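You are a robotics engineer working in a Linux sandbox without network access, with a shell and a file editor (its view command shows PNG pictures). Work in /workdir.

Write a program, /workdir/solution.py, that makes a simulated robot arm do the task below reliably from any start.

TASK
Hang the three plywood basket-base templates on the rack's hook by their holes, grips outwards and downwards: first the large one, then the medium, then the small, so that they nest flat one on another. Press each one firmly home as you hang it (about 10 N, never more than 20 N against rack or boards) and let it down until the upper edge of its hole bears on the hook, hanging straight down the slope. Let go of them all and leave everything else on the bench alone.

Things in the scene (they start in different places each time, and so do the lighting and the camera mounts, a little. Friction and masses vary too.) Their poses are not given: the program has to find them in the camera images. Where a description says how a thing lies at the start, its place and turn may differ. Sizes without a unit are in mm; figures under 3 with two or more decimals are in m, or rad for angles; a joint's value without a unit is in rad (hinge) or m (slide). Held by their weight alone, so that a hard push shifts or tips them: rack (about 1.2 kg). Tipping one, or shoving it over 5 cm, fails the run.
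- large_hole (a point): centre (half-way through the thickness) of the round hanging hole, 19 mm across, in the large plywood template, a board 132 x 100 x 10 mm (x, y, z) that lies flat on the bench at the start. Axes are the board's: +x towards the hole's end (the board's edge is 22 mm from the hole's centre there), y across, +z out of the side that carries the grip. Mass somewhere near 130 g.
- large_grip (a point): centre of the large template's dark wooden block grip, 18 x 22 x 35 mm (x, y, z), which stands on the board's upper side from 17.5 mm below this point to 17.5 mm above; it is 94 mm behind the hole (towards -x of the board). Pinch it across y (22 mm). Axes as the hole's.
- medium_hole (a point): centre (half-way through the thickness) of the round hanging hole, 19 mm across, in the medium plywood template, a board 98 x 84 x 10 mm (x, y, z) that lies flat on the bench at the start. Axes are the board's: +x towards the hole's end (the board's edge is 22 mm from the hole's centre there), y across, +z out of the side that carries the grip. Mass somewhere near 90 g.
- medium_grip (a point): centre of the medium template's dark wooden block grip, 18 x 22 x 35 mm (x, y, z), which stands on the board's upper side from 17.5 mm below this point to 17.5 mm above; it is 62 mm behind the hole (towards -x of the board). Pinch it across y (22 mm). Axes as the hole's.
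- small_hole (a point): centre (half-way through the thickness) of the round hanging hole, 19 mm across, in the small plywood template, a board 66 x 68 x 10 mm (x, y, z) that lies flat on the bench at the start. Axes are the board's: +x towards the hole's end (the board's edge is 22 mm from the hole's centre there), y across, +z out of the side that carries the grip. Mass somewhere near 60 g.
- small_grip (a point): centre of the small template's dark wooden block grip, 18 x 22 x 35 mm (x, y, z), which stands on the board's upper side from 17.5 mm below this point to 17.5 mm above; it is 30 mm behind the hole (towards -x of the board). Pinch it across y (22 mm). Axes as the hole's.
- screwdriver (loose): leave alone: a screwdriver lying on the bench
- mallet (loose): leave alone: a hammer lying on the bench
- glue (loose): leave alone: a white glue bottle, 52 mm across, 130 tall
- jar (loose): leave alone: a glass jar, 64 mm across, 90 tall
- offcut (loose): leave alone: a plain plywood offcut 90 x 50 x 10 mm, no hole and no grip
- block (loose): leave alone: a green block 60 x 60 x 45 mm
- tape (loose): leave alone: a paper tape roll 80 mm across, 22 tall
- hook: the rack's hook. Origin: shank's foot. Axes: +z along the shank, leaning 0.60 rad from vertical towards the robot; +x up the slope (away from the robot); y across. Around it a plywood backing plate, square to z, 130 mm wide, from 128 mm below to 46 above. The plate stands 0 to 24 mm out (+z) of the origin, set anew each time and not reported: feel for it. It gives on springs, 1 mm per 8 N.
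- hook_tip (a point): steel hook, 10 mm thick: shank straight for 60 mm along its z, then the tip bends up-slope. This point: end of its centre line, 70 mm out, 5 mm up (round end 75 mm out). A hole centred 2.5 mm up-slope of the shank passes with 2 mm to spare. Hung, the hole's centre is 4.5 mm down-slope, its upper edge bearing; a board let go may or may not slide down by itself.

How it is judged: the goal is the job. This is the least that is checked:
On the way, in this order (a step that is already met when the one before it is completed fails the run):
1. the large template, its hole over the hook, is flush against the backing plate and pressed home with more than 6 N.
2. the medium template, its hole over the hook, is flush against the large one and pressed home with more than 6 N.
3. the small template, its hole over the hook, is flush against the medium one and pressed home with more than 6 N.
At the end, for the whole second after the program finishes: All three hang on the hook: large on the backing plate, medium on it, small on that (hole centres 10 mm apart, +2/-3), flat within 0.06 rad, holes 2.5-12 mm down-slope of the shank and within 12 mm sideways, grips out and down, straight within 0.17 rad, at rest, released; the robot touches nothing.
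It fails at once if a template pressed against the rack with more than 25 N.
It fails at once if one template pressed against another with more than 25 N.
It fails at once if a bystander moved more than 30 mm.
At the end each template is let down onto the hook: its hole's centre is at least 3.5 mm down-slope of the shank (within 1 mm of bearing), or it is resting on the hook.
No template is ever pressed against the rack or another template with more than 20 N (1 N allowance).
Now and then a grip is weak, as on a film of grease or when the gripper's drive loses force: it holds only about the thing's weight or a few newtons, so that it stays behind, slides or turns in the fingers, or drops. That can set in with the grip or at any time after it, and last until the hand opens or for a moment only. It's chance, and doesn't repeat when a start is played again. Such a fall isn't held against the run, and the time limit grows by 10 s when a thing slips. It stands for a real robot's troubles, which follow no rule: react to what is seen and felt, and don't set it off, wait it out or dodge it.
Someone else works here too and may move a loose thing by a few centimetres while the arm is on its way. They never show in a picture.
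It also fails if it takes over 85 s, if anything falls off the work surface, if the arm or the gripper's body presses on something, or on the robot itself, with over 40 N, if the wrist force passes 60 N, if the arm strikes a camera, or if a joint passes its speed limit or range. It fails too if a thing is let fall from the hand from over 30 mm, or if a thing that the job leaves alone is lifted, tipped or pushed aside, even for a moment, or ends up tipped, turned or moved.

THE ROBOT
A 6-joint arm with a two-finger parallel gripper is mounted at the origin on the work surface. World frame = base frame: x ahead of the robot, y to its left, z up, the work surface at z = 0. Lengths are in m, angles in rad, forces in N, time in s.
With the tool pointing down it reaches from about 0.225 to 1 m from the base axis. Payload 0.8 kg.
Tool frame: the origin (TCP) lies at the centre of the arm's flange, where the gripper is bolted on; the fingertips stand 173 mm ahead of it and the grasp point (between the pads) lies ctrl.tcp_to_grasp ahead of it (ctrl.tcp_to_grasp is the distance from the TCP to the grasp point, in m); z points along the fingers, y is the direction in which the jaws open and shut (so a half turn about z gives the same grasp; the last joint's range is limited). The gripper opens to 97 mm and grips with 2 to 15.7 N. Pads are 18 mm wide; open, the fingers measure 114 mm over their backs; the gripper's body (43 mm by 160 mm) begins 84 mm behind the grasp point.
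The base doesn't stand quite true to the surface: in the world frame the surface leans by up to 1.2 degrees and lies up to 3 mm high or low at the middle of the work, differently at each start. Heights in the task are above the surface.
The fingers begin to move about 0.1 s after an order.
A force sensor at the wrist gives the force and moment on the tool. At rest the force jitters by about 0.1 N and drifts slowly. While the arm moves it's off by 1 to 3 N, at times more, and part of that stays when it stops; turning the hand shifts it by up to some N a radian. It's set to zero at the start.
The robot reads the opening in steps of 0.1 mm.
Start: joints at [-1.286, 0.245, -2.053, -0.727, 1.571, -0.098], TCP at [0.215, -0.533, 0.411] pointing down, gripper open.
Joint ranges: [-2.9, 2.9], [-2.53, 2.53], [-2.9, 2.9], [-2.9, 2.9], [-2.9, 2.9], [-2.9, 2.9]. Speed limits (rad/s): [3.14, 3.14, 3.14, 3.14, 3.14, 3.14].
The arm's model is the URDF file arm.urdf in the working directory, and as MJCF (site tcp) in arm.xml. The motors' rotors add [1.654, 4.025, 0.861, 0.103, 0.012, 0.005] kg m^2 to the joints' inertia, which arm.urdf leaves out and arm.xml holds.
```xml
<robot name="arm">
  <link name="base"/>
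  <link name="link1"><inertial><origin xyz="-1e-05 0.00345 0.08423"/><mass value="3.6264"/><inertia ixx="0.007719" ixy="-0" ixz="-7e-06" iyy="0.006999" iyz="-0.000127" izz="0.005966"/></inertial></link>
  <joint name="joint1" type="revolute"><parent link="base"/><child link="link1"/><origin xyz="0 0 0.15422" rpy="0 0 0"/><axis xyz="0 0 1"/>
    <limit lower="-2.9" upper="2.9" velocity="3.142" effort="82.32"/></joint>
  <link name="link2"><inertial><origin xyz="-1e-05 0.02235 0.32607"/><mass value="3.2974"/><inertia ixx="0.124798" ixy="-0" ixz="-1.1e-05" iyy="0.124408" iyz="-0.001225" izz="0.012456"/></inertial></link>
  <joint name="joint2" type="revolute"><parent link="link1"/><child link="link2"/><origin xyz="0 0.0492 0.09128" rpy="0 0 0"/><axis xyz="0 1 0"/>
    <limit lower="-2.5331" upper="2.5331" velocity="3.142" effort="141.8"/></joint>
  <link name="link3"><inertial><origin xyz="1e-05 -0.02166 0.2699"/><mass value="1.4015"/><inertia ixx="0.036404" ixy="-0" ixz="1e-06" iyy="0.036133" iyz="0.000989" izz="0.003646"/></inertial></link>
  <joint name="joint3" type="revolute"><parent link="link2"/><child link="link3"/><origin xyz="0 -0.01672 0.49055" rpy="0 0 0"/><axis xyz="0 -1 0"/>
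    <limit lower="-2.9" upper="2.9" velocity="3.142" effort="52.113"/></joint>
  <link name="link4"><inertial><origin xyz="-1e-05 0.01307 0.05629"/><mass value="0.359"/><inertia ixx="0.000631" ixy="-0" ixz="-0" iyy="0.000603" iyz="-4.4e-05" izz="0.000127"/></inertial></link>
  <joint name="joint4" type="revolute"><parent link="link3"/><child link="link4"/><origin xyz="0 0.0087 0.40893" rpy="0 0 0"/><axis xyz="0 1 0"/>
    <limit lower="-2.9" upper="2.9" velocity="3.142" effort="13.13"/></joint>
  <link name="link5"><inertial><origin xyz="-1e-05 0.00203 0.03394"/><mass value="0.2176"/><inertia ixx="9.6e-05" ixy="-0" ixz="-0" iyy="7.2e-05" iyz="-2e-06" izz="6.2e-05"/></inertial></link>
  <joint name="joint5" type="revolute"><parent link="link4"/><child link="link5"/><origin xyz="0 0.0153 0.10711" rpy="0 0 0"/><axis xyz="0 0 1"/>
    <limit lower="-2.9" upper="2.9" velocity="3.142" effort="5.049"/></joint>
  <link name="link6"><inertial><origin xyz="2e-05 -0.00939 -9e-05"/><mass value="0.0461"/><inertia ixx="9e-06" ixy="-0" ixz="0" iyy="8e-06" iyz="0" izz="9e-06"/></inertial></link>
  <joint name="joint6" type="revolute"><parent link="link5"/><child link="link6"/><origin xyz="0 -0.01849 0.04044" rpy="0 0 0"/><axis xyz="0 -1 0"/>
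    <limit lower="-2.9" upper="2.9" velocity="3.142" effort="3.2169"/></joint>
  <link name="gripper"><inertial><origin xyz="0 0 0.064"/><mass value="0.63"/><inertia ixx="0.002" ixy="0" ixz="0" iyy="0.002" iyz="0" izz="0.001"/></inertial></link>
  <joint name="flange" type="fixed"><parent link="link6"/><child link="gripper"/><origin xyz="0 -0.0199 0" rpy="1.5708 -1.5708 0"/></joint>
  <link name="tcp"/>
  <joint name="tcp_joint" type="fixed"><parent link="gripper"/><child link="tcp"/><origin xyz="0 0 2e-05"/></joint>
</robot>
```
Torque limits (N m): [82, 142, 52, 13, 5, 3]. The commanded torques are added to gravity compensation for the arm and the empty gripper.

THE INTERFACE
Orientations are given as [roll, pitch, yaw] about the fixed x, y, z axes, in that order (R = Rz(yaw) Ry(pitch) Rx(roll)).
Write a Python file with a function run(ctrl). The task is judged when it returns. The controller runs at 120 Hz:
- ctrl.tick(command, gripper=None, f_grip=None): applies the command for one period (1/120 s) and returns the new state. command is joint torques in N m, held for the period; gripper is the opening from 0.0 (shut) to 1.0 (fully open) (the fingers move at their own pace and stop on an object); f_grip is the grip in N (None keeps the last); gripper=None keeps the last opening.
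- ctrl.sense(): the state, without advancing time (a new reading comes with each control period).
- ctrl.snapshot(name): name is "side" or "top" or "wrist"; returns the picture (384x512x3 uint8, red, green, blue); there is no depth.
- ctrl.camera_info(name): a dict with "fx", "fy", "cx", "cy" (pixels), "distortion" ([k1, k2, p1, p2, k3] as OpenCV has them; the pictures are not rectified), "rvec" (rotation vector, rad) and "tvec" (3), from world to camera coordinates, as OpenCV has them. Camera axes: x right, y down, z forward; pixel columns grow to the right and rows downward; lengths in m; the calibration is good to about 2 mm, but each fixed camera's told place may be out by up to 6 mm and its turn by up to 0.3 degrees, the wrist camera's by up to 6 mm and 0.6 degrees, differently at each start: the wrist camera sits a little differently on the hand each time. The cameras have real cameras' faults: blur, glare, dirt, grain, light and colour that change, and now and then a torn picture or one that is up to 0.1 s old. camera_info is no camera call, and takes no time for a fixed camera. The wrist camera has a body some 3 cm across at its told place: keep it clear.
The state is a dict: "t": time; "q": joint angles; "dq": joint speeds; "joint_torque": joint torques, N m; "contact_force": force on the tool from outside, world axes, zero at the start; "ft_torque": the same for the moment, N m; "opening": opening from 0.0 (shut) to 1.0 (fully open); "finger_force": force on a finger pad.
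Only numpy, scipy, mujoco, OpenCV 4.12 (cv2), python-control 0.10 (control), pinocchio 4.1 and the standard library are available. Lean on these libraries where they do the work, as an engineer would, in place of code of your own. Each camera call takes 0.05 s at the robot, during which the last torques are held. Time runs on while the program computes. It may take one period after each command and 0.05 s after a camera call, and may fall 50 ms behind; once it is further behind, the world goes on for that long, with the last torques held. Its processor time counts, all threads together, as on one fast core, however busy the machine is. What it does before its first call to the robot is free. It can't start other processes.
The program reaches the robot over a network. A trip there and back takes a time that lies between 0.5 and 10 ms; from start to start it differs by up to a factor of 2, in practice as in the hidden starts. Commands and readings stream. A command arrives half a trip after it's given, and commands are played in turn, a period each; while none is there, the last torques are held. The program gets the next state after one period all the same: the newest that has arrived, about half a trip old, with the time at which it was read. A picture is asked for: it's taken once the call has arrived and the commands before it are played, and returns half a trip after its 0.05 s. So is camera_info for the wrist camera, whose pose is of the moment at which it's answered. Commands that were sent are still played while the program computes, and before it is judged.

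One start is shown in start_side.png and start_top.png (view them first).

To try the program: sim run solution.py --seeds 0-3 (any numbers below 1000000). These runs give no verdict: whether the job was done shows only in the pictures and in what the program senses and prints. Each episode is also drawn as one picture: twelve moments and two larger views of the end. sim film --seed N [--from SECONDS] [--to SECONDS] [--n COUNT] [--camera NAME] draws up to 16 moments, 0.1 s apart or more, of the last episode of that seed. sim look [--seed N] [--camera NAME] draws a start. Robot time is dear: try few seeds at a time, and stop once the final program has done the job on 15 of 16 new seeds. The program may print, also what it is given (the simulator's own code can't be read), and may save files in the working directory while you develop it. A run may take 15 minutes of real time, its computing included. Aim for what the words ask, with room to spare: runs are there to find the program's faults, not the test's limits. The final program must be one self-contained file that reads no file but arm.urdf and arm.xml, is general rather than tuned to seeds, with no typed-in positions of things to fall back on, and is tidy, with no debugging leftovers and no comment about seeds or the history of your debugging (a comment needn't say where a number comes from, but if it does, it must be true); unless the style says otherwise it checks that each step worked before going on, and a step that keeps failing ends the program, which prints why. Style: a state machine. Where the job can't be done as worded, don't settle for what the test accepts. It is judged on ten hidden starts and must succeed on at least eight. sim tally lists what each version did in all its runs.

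View /workdir/start_side.png

View /workdir/start_top.png

```bash
cd /workdir; ls -la; cat arm.xml; sim --help; nproc; python --version
```

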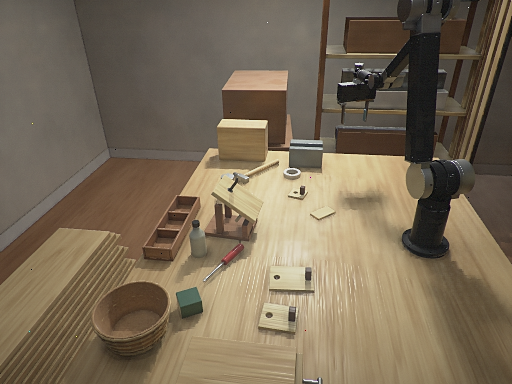

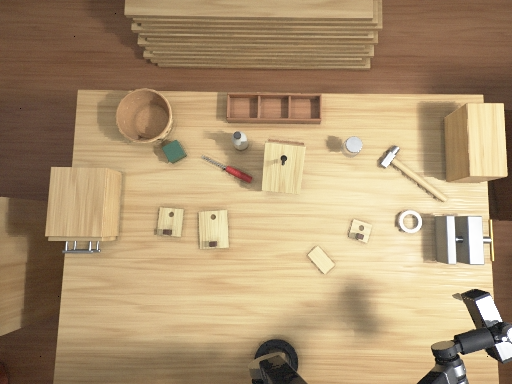

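```text
total 580
drwxr-xr-x  3 agent agent   4096 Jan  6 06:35 .
drwxr-xr-x 23 root  root    4096 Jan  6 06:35 ..
-rw-r--r--  1 agent agent   3023 Jan  1  1970 arm.urdf
-rw-r--r--  1 agent agent   2064 Jan  1  1970 arm.xml
drwxr-xr-x  2 agent agent   4096 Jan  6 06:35 pics
-rw-r--r--  1 agent agent 292306 Jan  1  1970 start_side.png
-rw-r--r--  1 agent agent 277122 Jan  1  1970 start_top.png
<mujoco model="arm">
  <compiler angle="radian" eulerseq="XYZ"/>
  <worldbody>
    <body name="link1" pos="0 0 0.15422" euler="0 0 0">
      <joint name="joint1" axis="0 0 1" range="-2.9 2.9" armature="1.65"/>
      <inertial pos="-1e-05 0.00345 0.08423" mass="3.6264" fullinertia="0.007719 0.006999 0.005966 -0 -7e-06 -0.000127"/>
      <body name="link2" pos="0 0.0492 0.09128" euler="0 0 0">
        <joint name="joint2" axis="0 1 0" range="-2.5331 2.5331" armature="4.02"/>
        <inertial pos="-1e-05 0.02235 0.32607" mass="3.2974" fullinertia="0.124798 0.124408 0.012456 -0 -1.1e-05 -0.001225"/>
        <body name="link3" pos="0 -0.01672 0.49055" euler="0 0 0">
          <joint name="joint3" axis="0 -1 0" range="-2.9 2.9" armature="0.861"/>
          <inertial pos="1e-05 -0.02166 0.2699" mass="1.4015" fullinertia="0.036404 0.036133 0.003646 -0 1e-06 0.000989"/>
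          <body name="link4" pos="0 0.0087 0.40893" euler="0 0 0">
            <joint name="joint4" axis="0 1 0" range="-2.9 2.9" armature="0.103"/>
            <inertial pos="-1e-05 0.01307 0.05629" mass="0.359" fullinertia="0.000631 0.000603 0.000127 -0 -0 -4.4e-05"/>
            <body name="link5" pos="0 0.0153 0.10711" euler="0 0 0">
              <joint name="joint5" axis="0 0 1" range="-2.9 2.9" armature="0.012"/>
              <inertial pos="-1e-05 0.00203 0.03394" mass="0.2176" fullinertia="9.6e-05 7.2e-05 6.2e-05 -0 -0 -2e-06"/>
              <body name="link6" pos="0 -0.01849 0.04044" euler="0 0 0">
                <joint name="joint6" axis="0 -1 0" range="-2.9 2.9" armature="0.00462"/>
                <inertial pos="2e-05 -0.00939 -9e-05" mass="0.0461" fullinertia="9e-06 8e-06 9e-06 -0 0 0"/>
                <body name="gripper" pos="0 -0.0199 0" euler="1.5708 -1.5708 0">
                  <inertial pos="0 0 0.064" mass="0.63" diaginertia="0.002 0.002 0.001"/>
                  <site name="tcp" pos="0 0 2e-05"/>
                </body>
              </body>
            </body>
          </body>
        </body>
      </body>
    </body>
  </worldbody>
</mujoco>usage: sim [-h] {run,look,film,tally} ...

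positional arguments:
  {run,look,film,tally}

options:
  -h, --help            show this help message and exit
4
Python 3.13.15
```

```bash
cd /workdir; sim run --help; sim look --help; sim film --help; cat arm.urdf | tail -8; for s in 0 1 2 3 4 5; do sim look --seed $s --camera top; done; sim look --seed 0 --camera wrist; ls pics
```

```text
usage: sim run [-h] [--seeds SEEDS] [--film] program

positional arguments:
  program

options:
  -h, --help     show this help message and exit
  --seeds SEEDS
  --film
usage: sim look [-h] [--seed SEED] [--camera CAMERA]

options:
  -h, --help       show this help message and exit
  --seed SEED
  --camera CAMERA
usage: sim film [-h] [--seed SEED] [--from START] [--to STOP] [--n N]
                [--camera CAMERA]

options:
  -h, --help       show this help message and exit
  --seed SEED
  --from START
  --to STOP
  --n N
  --camera CAMERA
  <link name="link6"><inertial><origin xyz="2e-05 -0.00939 -9e-05"/><mass value="0.0461"/><inertia ixx="9e-06" ixy="-0" ixz="0" iyy="8e-06" iyz="0" izz="9e-06"/></inertial></link>
  <joint name="joint6" type="revolute"><parent link="link5"/><child link="link6"/><origin xyz="0 -0.01849 0.04044" rpy="0 0 0"/><axis xyz="0 -1 0"/>
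    <limit lower="-2.9" upper="2.9" velocity="3.142" effort="3.2169"/></joint>
  <link name="gripper"><inertial><origin xyz="0 0 0.064"/><mass value="0.63"/><inertia ixx="0.002" ixy="0" ixz="0" iyy="0.002" iyz="0" izz="0.001"/></inertial></link>
  <joint name="flange" type="fixed"><parent link="link6"/><child link="gripper"/><origin xyz="0 -0.0199 0" rpy="1.5708 -1.5708 0"/></joint>
  <link name="tcp"/>
  <joint name="tcp_joint" type="fixed"><parent link="gripper"/><child link="tcp"/><origin xyz="0 0 2e-05"/></joint>
</robot>picture: /workdir/pics/look_1.png
picture: /workdir/pics/look_2.png
picture: /workdir/pics/look_3.png
picture: /workdir/pics/look_4.png
picture: /workdir/pics/look_5.png
picture: /workdir/pics/look_6.png
picture: /workdir/pics/look_7.png
look_1.png
look_2.png
look_3.png
look_4.png
look_5.png
look_6.png
look_7.png
```

```bash
cd /workdir; python -c "
import cv2,numpy as np
ims=[cv2.imread(f'pics/look_{i}.png') for i in range(1,8)]
print([i.shape for i in ims])
cv2.imwrite('m.png',np.vstack([np.hstack(ims[0:3]),np.hstack(ims[3:6])]))
"
```

View /workdir/m.png

View /workdir/pics/look_7.png

```text
[(384, 512, 3), (384, 512, 3), (384, 512, 3), (384, 512, 3), (384, 512, 3), (384, 512, 3), (384, 512, 3)]
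```

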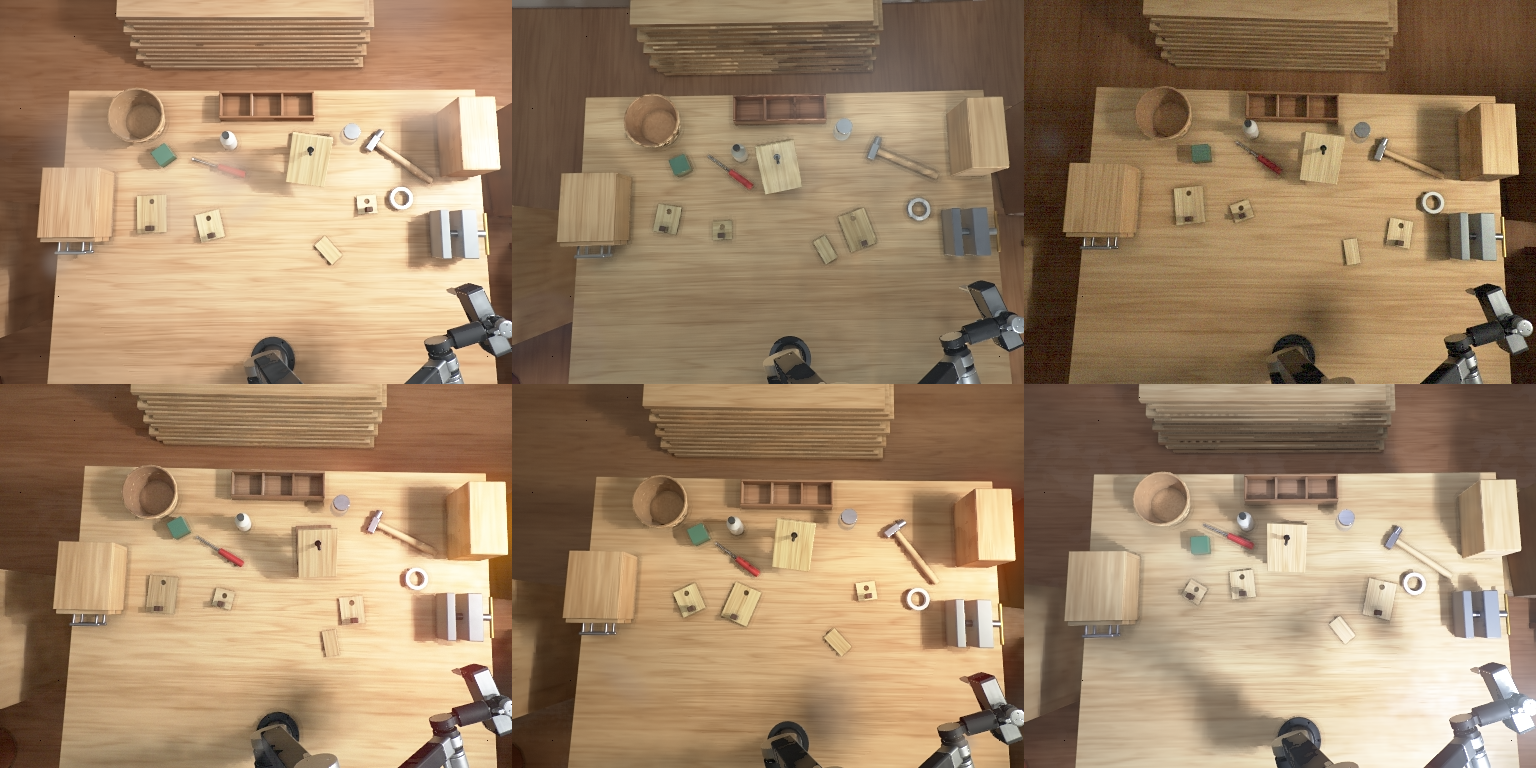

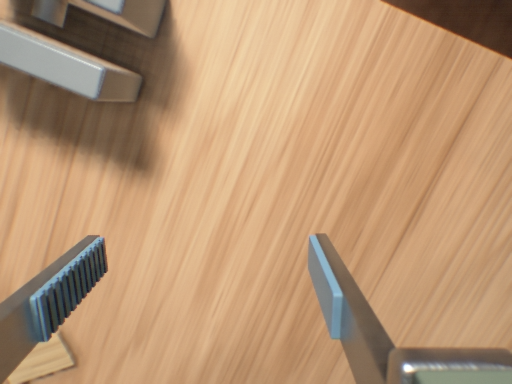

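```bash
cd /workdir; mkdir -p d; cat > probe.py <<'E'
import numpy as np, pickle, time, mujoco
def run(ctrl):
    np.set_printoptions(precision=4,suppress=True)
    m=mujoco.MjModel.from_xml_path('arm.xml'); d=mujoco.MjData(m)
    s=ctrl.sense(); print(s, ctrl.tcp_to_grasp, [a for a in dir(ctrl) if a[0]!='_'])
    d.qpos[:]=s['q']; mujoco.mj_forward(m,d)
    p=d.site_xpos[0]; R=d.site_xmat[0].reshape(3,3); print(p,R)
    import cv2
    for n in ['top','side','wrist']:
        c=ctrl.camera_info(n); print(n,c)
        Rc=cv2.Rodrigues(np.array(c['rvec']))[0]; pc=-Rc.T@np.array(c['tvec']); print(pc,Rc.T)
    print('in tool',R.T@(pc-p),R.T@Rc.T)
    for i in range(12):
        s=ctrl.tick(np.zeros(6)); print(s['t'],s['dq'],s['joint_torque'],s['contact_force'])
E
sim run probe.py --seeds 0
```

```text
seed 0: ran (1.4 s)
  peaks (forces smoothed over 0.04 s; joint_speed as a share of its limit): {'wrist_N': 0.04, 'joint_speed': 0.0}
  printed:
    {'t': 0.0, 'q': array([-1.2864,  0.2458, -2.0532, -0.7262,  1.5708, -0.0984]), 'dq': array([ 0.0005, -0.0003, -0.001 , -0.0004, -0.0008, -0.    ]), 'joint_torque': array([ -0.0593, -13.479 ,   8.0517,  -1.4991,  -0.0034,   0.0043]), 'contact_force': array([0., 0., 0.]), 'ft_torque': array([-0.    , -0.0006,  0.0004]), 'finger_force': 0.0, 'opening': 1.0006317315658657} 0.1612 ['MotionError', 'camera_info', 'sense', 'snapshot', 'tcp_to_grasp', 'tick']
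    [ 0.2147 -0.5332  0.4104] [[ 0.3735 -0.9276 -0.0006]
     [-0.9276 -0.3735  0.0019]
     [-0.002  -0.0002 -1.    ]]
    top {'fx': 391.36, 'fy': 391.36, 'cx': 280.46, 'cy': 178.45999999999998, 'distortion': array([0.0271, 0.    , 0.    , 0.    , 0.    ]), 'rvec': array([ 2.1409, -2.1581,  0.1311]), 'tvec': array([-0.0239,  0.6171,  1.3352])}
    [ 0.4374 -0.0405  1.404 ] [[-0.0073 -0.9914  0.1305]
     [-0.9999  0.0085  0.0085]
     [-0.0096 -0.1304 -0.9914]]
    side {'fx': 369.456, 'fy': 369.456, 'cx': 255.5, 'cy': 191.5, 'distortion': array([-0.,  0.,  0.,  0.,  0.]), 'rvec': array([ 0.2376, -2.6656,  1.5096]), 'tvec': array([0.589 , 0.1945, 1.2596])}
    [0.4291 1.0663 0.8064] [[-0.9857 -0.1001  0.1357]
     [-0.1679  0.5059 -0.8461]
     [ 0.0161 -0.8568 -0.5154]]
    wrist {'fx': 338.34666666666664, 'fy': 338.34666666666664, 'cx': 255.17999999999998, 'cy': 186.59333333333333, 'distortion': array([0.0232, 0.    , 0.    , 0.    , 0.    ]), 'rvec': array([-0.5844,  3.011 ,  0.3868]), 'tvec': array([-0.0258,  0.524 ,  0.5402])}
    [ 0.2175 -0.6063  0.3901] [[-0.9273 -0.3617 -0.096 ]
     [-0.3743  0.8973  0.2341]
     [ 0.0015  0.2531 -0.9675]]
    in tool [0.0689 0.0247 0.0202] [[ 0.0008 -0.968  -0.2511]
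     [ 1.      0.0003  0.0018]
     [-0.0017 -0.2511  0.968 ]]
    0.0083 [-0.0006 -0.     -0.0001  0.0004 -0.0007 -0.0007] [ -0.0729 -13.5446   8.0996  -1.4829  -0.031    0.0056] [-0.1156 -0.0441  0.117 ]
    0.0167 [-0.0005 -0.0004  0.0006 -0.0001  0.0002 -0.0015] [ -0.0742 -13.5341   8.0992  -1.5022   0.0072  -0.0006] [ 0.0982 -0.0226  0.0688]
    0.025 [-0.0004 -0.     -0.0001 -0.0001  0.0002 -0.0003] [ -0.0645 -13.5472   8.1018  -1.4926  -0.0137   0.0015] [ 0.0652 -0.0461  0.0875]
    0.0333 [ 0.001  -0.0007 -0.     -0.0003  0.0003  0.0006] [ -0.0834 -13.5481   8.0972  -1.5059  -0.0031  -0.0012] [ 0.1837  0.0095 -0.0419]
    0.0417 [0.0006 0.0007 0.0005 0.0008 0.0005 0.0011] [ -0.0561 -13.5266   8.1061  -1.4991  -0.0085  -0.0181] [ 0.155  -0.0971 -0.0051]
    0.05 [-0.0001  0.0001  0.0003  0.0011  0.0002  0.0003] [ -0.0808 -13.5467   8.0972  -1.494   -0.0008   0.0043] [ 0.0134 -0.0065 -0.01  ]
    0.0583 [-0.0003  0.0007 -0.0008 -0.0005  0.0005  0.0008] [ -0.0717 -13.551    8.1173  -1.5065   0.0075   0.0006] [ 0.1022 -0.0021  0.0514]
    0.0667 [-0.0003  0.0001 -0.0003  0.0009  0.0005 -0.0008] [ -0.0543 -13.5367   8.0889  -1.5095   0.001    0.0085] [ 0.0623  0.0329 -0.0133]
    0.075 [-0.0001 -0.0005  0.0004 -0.0001  0.0002  0.0003] [ -0.0685 -13.5535   8.1035  -1.4927   0.0036   0.0027] [ 0.0029 -0.0134 -0.0321]
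    0.0833 [-0.0008  0.      0.      0.0012 -0.0003 -0.0006] [ -0.0605 -13.5413   8.0987  -1.5176   0.0053   0.0047] [-0.0649 -0.1519  0.1021]
    0.0917 [-0.0004 -0.      0.0003  0.0007  0.0006  0.0004] [ -0.0631 -13.5481   8.1094  -1.4967  -0.0002  -0.0001] [-0.0622 -0.0973  0.0871]
    0.1 [-0.0002 -0.0006 -0.0002 -0.0004  0.     -0.0005] [ -0.0777 -13.5334   8.0951  -1.5139   0.013    0.0051] [-0.0069 -0.0955  0.013 ]
seed 0 drawn, picture: /workdir/pics/film_1_0.png
1 run
```

```bash
cd /workdir; cat > probe.py <<'E'
import numpy as np, pickle, time, mujoco, cv2
from scipy.spatial.transform import Rotation as Rot
DT=1/120
def rz(a): return Rot.from_rotvec([0,0,a]).as_matrix()
def ry(a): return Rot.from_rotvec([0,a,0]).as_matrix()
DOWN=np.diag([1.,-1,-1])
class Arm:
    def __init__(s,c):
        s.c=c; s.m=mujoco.MjModel.from_xml_path('arm.xml'); s.d=mujoco.MjData(s.m); s.m.opt.gravity[:]=0
        s.s=c.sense(); s.qr=s.s['q'].copy(); s.vr=np.zeros(6); s.I=np.zeros(6); s.log=[]; s.p,s.R=s.fk(s.qr); s.g=1.;s.shots=[]
    def fk(s,q):
        s.d.qpos[:]=q; mujoco.mj_kinematics(s.m,s.d); R=s.d.site_xmat[0].reshape(3,3).copy()
        return s.d.site_xpos[0]+R[:,2]*.1612,R
    def ik(s,p,R):
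        q=s.qr.copy(); J=np.zeros((6,6))
        for _ in range(2):
            p0,R0=s.fk(q); mujoco.mj_comPos(s.m,s.d); mujoco.mj_jac(s.m,s.d,J[:3],J[3:],p0,7)
            q+=np.linalg.solve(J,np.r_[p-p0,cv2.Rodrigues(R@R0.T)[0].ravel()])
        return q
    def step(s,p,R):
        q=s.ik(p,R); v=(q-s.qr)/DT; a=(v-s.vr)/DT
        e=s.qr-s.s['q']; ev=s.vr-s.s['dq']
        s.qr,s.vr,s.p,s.R=q,v,p,R
        s.d.qpos[:]=s.s['q']; s.d.qvel[:]=v; mujoco.mj_forward(s.m,s.d); M=np.zeros((6,6)); mujoco.mj_fullM(s.m,M,s.d.qM)
        s.I+=e*DT
        tau=M@(a+400*e+32*ev+1500*s.I)+s.d.qfrc_bias
        s.s=s.c.tick(tau,gripper=s.g,f_grip=15.7)
        s.log.append(np.r_[s.s['t'],q,v,a,s.s['q'],s.s['dq'],tau,s.s['joint_torque'],s.s['contact_force'],s.s['ft_torque'],s.s['opening'],s.s['finger_force']])
    def move(s,p,R,T):
        p0,R0=s.p,s.R; w=cv2.Rodrigues(R@R0.T)[0]; n=int(T/DT)
        for i in range(1,n+1):
            u=i/n; u=u**3*(10-15*u+6*u*u); s.step(p0+(np.array(p)-p0)*u,cv2.Rodrigues(w*u)[0]@R0)
    def hold(s,T):
        for i in range(int(T/DT)): s.step(s.p,s.R)
    def shot(s,n):
        im=s.c.snapshot(n); ci=s.c.camera_info(n); s.hold(.02); s.shots.append(dict(name=n,im=im,ci=ci,pose=s.fk(s.s['q']),op=s.s['opening'],t=s.s['t']))
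def run(c):
    a=Arm(c)
    for n in ['top','side','wrist']: a.shot(n)
    a.move([.5,-.3,.2],DOWN,2); a.hold(.5); a.shot('wrist')
    a.move([.5,-.32,.1],DOWN,1); a.hold(.5); a.shot('wrist')
    a.move([.45,-.2,.3],DOWN,1)
    R=rz(-.15)@ry(-.6)@DOWN
    a.move([.54,-.12,.3],R,1.5); a.hold(.5); a.shot('wrist')
    a.g=.25
    a.move([.54,-.06,.3],R,.8); a.hold(.5); a.shot('wrist')
    a.move([.52,-.12,.24],R,.8); a.hold(.5); a.shot('wrist')
    a.g=.6
    a.move([.48,.1,.3],DOWN,1.5)
    a.move([.46,.2,.12],DOWN,1); a.hold(.5); a.shot('wrist')
    a.move([.47,.44,.12],DOWN,1); a.hold(.5); a.shot('wrist')
    pickle.dump((np.array(a.log),a.shots),open('d/probe.pk','wb'))
E
sim run probe.py --seeds 0; python -c "
import pickle,cv2,numpy as np
L,S=pickle.load(open('d/probe.pk','rb'))
ims=[s['im'][...,::-1] for s in S[1:]]
cv2.imwrite('m.png',np.vstack([np.hstack(ims[i:i+3]) for i in (0,3,6)]))
"; python -c "import matplotlib"
```

View /workdir/m.png

```text
seed 0: stopped at 0.05 s: the program stopped with an error, or used up its computing time (0.05 s)
  peaks (forces smoothed over 0.04 s; joint_speed as a share of its limit): {'wrist_N': 0.03, 'joint_speed': 0.0}
  printed:
    Traceback (most recent call last):
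      File "/workdir/probe.py", line 39, in run
        for n in ['top','side','wrist']: a.shot(n)
                                         ~~~~~~^^^
      File "/workdir/probe.py", line 36, in shot
        im=s.c.snapshot(n); ci=s.c.camera_info(n); s.hold(.02); s.shots.append(dict(name=n,im=im,ci=ci,pose=s.fk(s.s['q']),op=s.s['opening'],t=s.s['t']))
                                                   ~~~~~~^^^^^
      File "/workdir/probe.py", line 34, in hold
        for i in range(int(T/DT)): s.step(s.p,s.R)
                                   ~~~~~~^^^^^^^^^
      File "/workdir/probe.py", line 24, in step
        s.d.qpos[:]=s.s['q']; s.d.qvel[:]=v; mujoco.mj_forward(s.m,s.d); M=np.zeros((6,6)); mujoco.mj_fullM(s.m,M,s.d.qM)
                                                                                            ~~~~~~~~~~~~~~~^^^^^^^^^^^^^^
    TypeError: mj_fullM(): incompatible function arguments. The following argument types are supported:
        1. (m: mujoco._structs.MjModel, d: mujoco._structs.MjData, dst: typing.Annotated[numpy.typing.NDArray[numpy.float64], "[m, n]", "flags.writeable", "flags.c_contiguous"]) -> None
    
    Invoked with: <mujoco._structs.MjModel object at 0x7fa57ef300b0>, array([[0., 0., 0., 0., 0., 0.],
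           [0., 0., 0., 0., 0., 0.],
           [0., 0., 0., 0., 0., 0.],
           [0., 0., 0., 0., 0., 0.],
           [0., 0., 0., 0., 0., 0.],
           [0., 0., 0., 0., 0., 0.]]), array([ 2.25844100e+00,  5.20667869e+00, -9.14933130e-02,  1.36585943e+00,
           -2.88920147e-01, -2.48111462e-02,  1.32534283e-01, -9.33429231e-02,
            8.00724174e-02,  3.70800726e-03,  2.07124686e-02,  1.56235730e-07,
           -5.09222007e-07,  6.45904317e-07,  3.73710316e-02,  5.62800039e-03,
            1.19491396e-07, -2.73432886e-08,  2.05804289e-07,  1.07052274e-07,
           -1.00561327e-03])
1 run
Traceback (most recent call last):
  File "<string>", line 3, in <module>
    L,S=pickle.load(open('d/probe.pk','rb'))
                    ~~~~^^^^^^^^^^^^^^^^^^^
FileNotFoundError: [Errno 2] No such file or directory: 'd/probe.pk'
```

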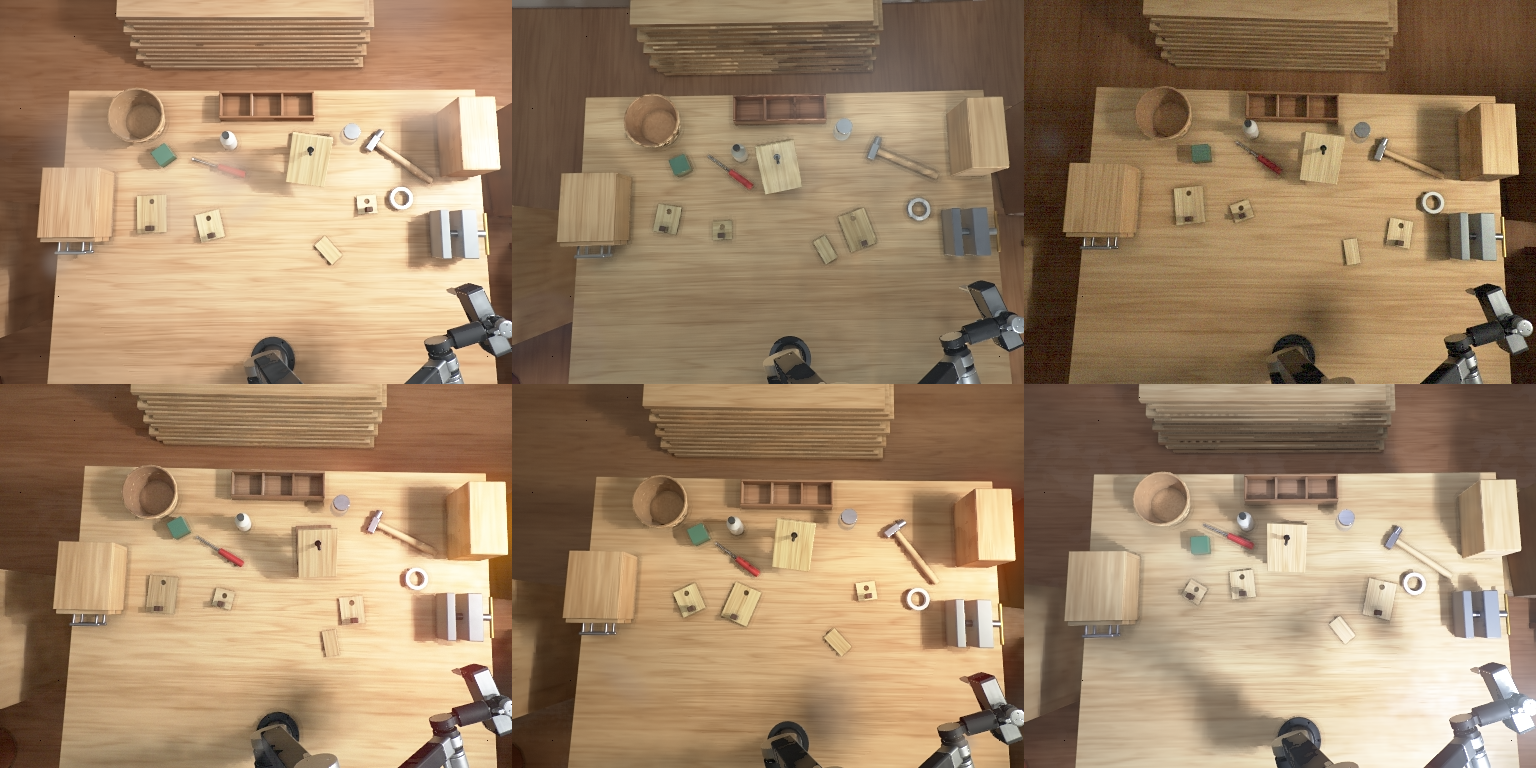

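```bash
cd /workdir; sed -i 's/mj_fullM(s.m,M,s.d.qM)/mj_fullM(s.m,s.d,M)/' probe.py
sim run probe.py --seeds 0; python -c "
import pickle,cv2,numpy as np
L,S=pickle.load(open('d/probe.pk','rb'))
ims=[s['im'][...,::-1] for s in S[1:]]
cv2.imwrite('m.png',np.vstack([np.hstack(ims[i:i+3]) for i in (0,3,6)]))
import matplotlib.pyplot as plt
f,a=plt.subplots(6,3,figsize=(20,13));t=L[:,0]
for j in range(6):
  a[j,0].plot(t,1e3*(L[:,1+j]-L[:,19+j]));a[j,0].plot(t,10*L[:,7+j]);a[j,0].grid()
  a[j,1].plot(L[:,7+j],L[:,31+j],'.',ms=2);a[j,1].grid()
  a[j,2].plot(t,L[:,43+j]);a[j,2].grid()
plt.tight_layout();plt.savefig('p.png',dpi=80)
"
```

View /workdir/m.png

View /workdir/p.png

```text
seed 0: ran (16.07 s)
  peaks (forces smoothed over 0.04 s; joint_speed as a share of its limit): {'wrist_N': 1.18, 'joint_speed': 0.51}
seed 0 drawn, picture: /workdir/pics/film_3_0.png
1 run
```

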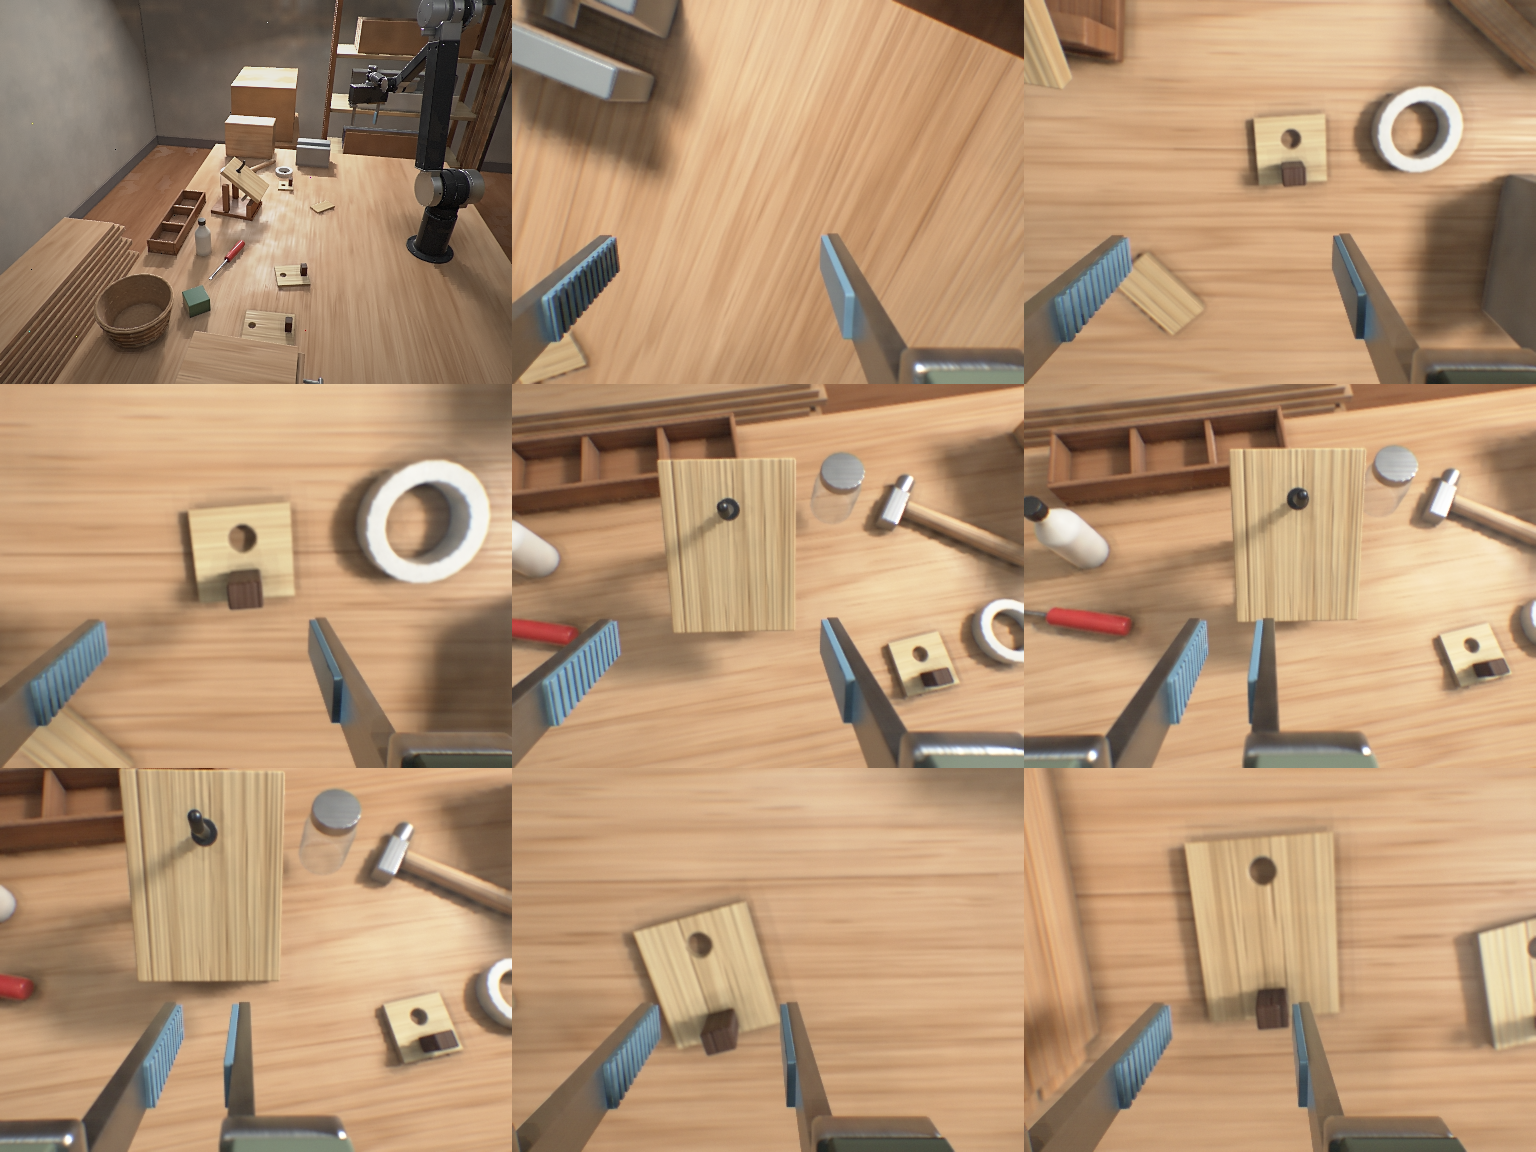

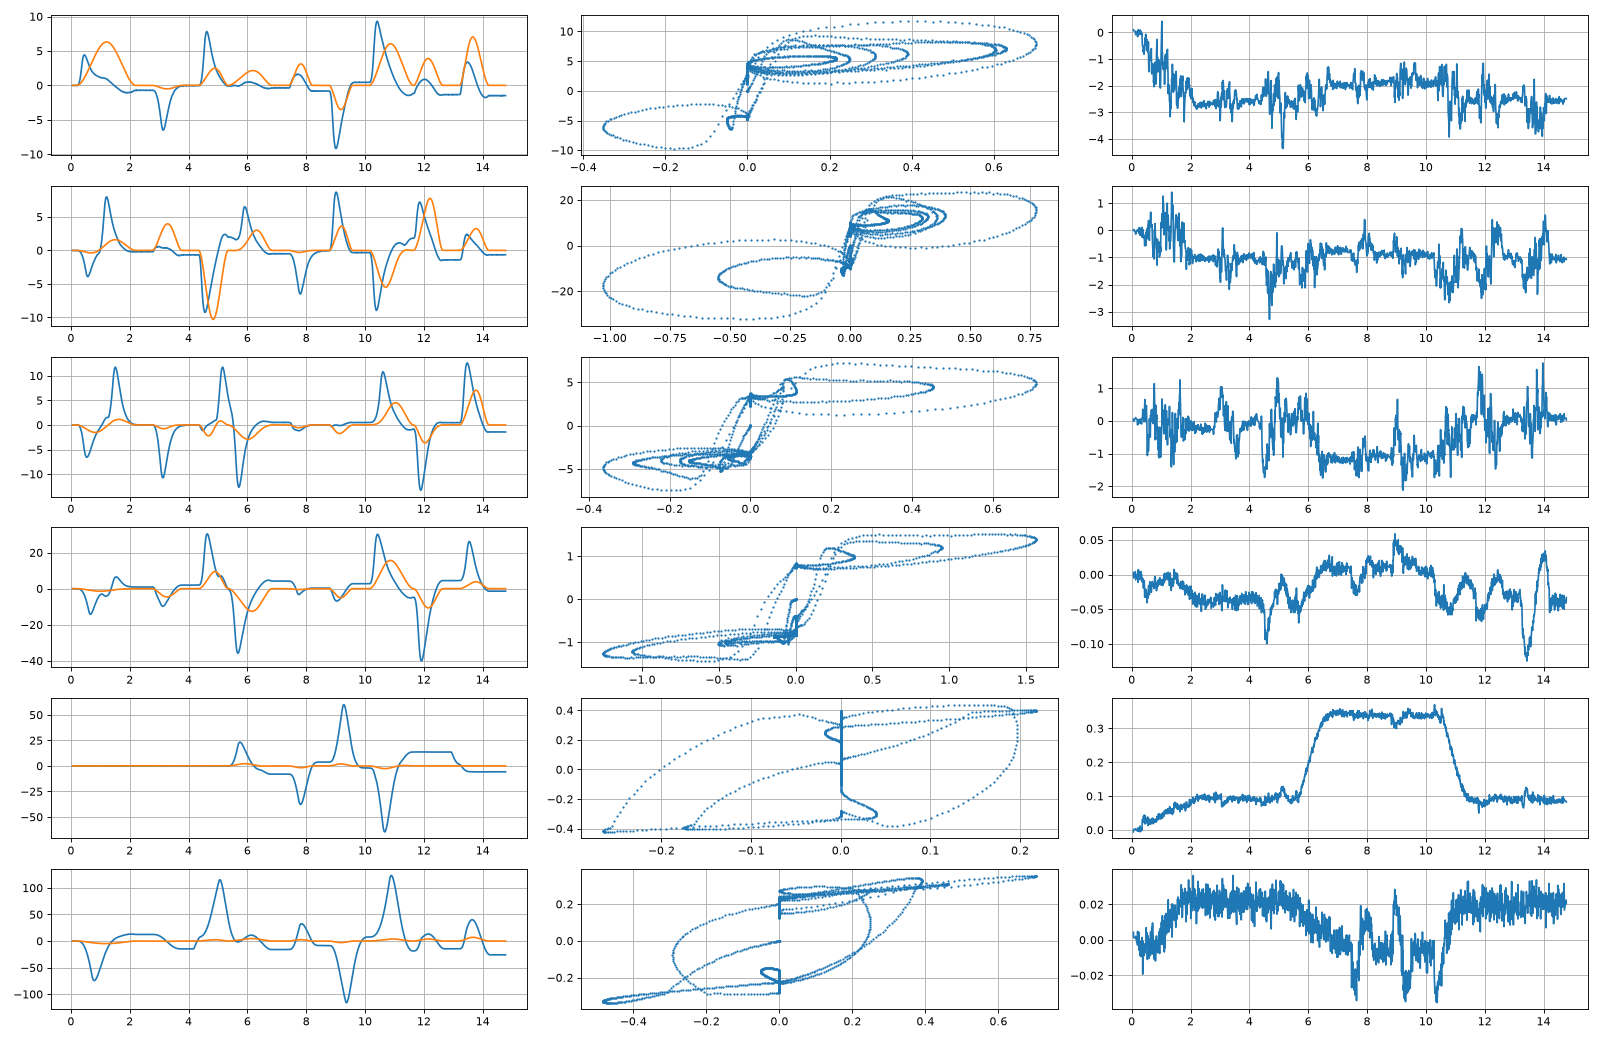

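```bash
cd /workdir; cat > ident.py <<'E'
import pickle,cv2,numpy as np,mujoco
from scipy.signal import savgol_filter as sg
L,S=pickle.load(open('d/probe.pk','rb'))
m=mujoco.MjModel.from_xml_path('arm.xml');d=mujoco.MjData(m)
t=L[:,0];q=L[:,19:25];dq=L[:,25:31];tau=L[:,31:37];jt=L[:,37:43]
print(np.unique(np.round(np.diff(t),4),return_counts=True))
dd=sg(dq,9,2,deriv=1,delta=1/120,axis=0)
r=[];G=[]
for i in range(len(t)):
    d.qpos[:]=q[i];d.qvel[:]=0;d.qacc[:]=0;mujoco.mj_inverse(m,d);g=d.qfrc_inverse.copy()
    d.qvel[:]=dq[i];d.qacc[:]=dd[i];mujoco.mj_inverse(m,d);r.append(tau[max(i-1,0)]-d.qfrc_inverse+g);G.append(g)
r=np.array(r);G=np.array(G)
import matplotlib.pyplot as plt
f,a=plt.subplots(6,3,figsize=(20,13))
for j in range(6):
    k=abs(dq[:,j])>.02
    s=np.sign(dq[k,j]);A=np.c_[s,dq[k,j],s*abs(G[k,j]+r[k,j]*0),np.ones(k.sum())]
    x=np.linalg.lstsq(A,r[k,j],rcond=1e-3)[0];print(j,x.round(3),np.std(A@x-r[k,j]))
    a[j,0].plot(dq[:,j],r[:,j],'.',ms=2);a[j,0].grid()
    a[j,1].plot(t,jt[:,j]-G[:,j]);a[j,1].plot(t,tau[:,j]);a[j,1].grid()
    k=(t>1.9)&(t<3.3);a[j,2].plot(t[k],1e3*(q[k,j]-q[k,j][30]),'.-');a[j,2].set_ylim(-1,1)
plt.tight_layout();plt.savefig('p.png',dpi=80)
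cr=lambda i,x,y:cv2.resize(S[i]['im'][max(y-40,0):max(y-40,0)+80,x-40:x+40,::-1],None,fx=6,fy=6,interpolation=cv2.INTER_CUBIC)
cv2.imwrite('m.png',np.vstack([np.hstack([cr(0,310,157),cr(1,242,180),cr(5,215,125)]),np.hstack([cr(6,273,115),cr(7,203,60),cr(4,243,190)])]))
E
python ident.py
```

View /workdir/m.png

View /workdir/p.png

```text
(array([0.0083, 0.0084, 0.0583, 0.0584, 0.0666]), array([1134,  568,    5,    3,    1]))
0 [ 4.634  4.311  0.    -0.041] 0.10962860433322351
1 [9.063 8.667 0.057 0.041] 0.34112017282862694
2 [ 3.257  2.371  0.051 -0.017] 0.0713340473494155
3 [ 0.817  0.358  0.012 -0.002] 0.020779362044885705
4 [0.307 0.29  0.076 0.   ] 0.004415842040045885
5 [ 0.231  0.179 -0.    -0.   ] 0.002620507271851589
```

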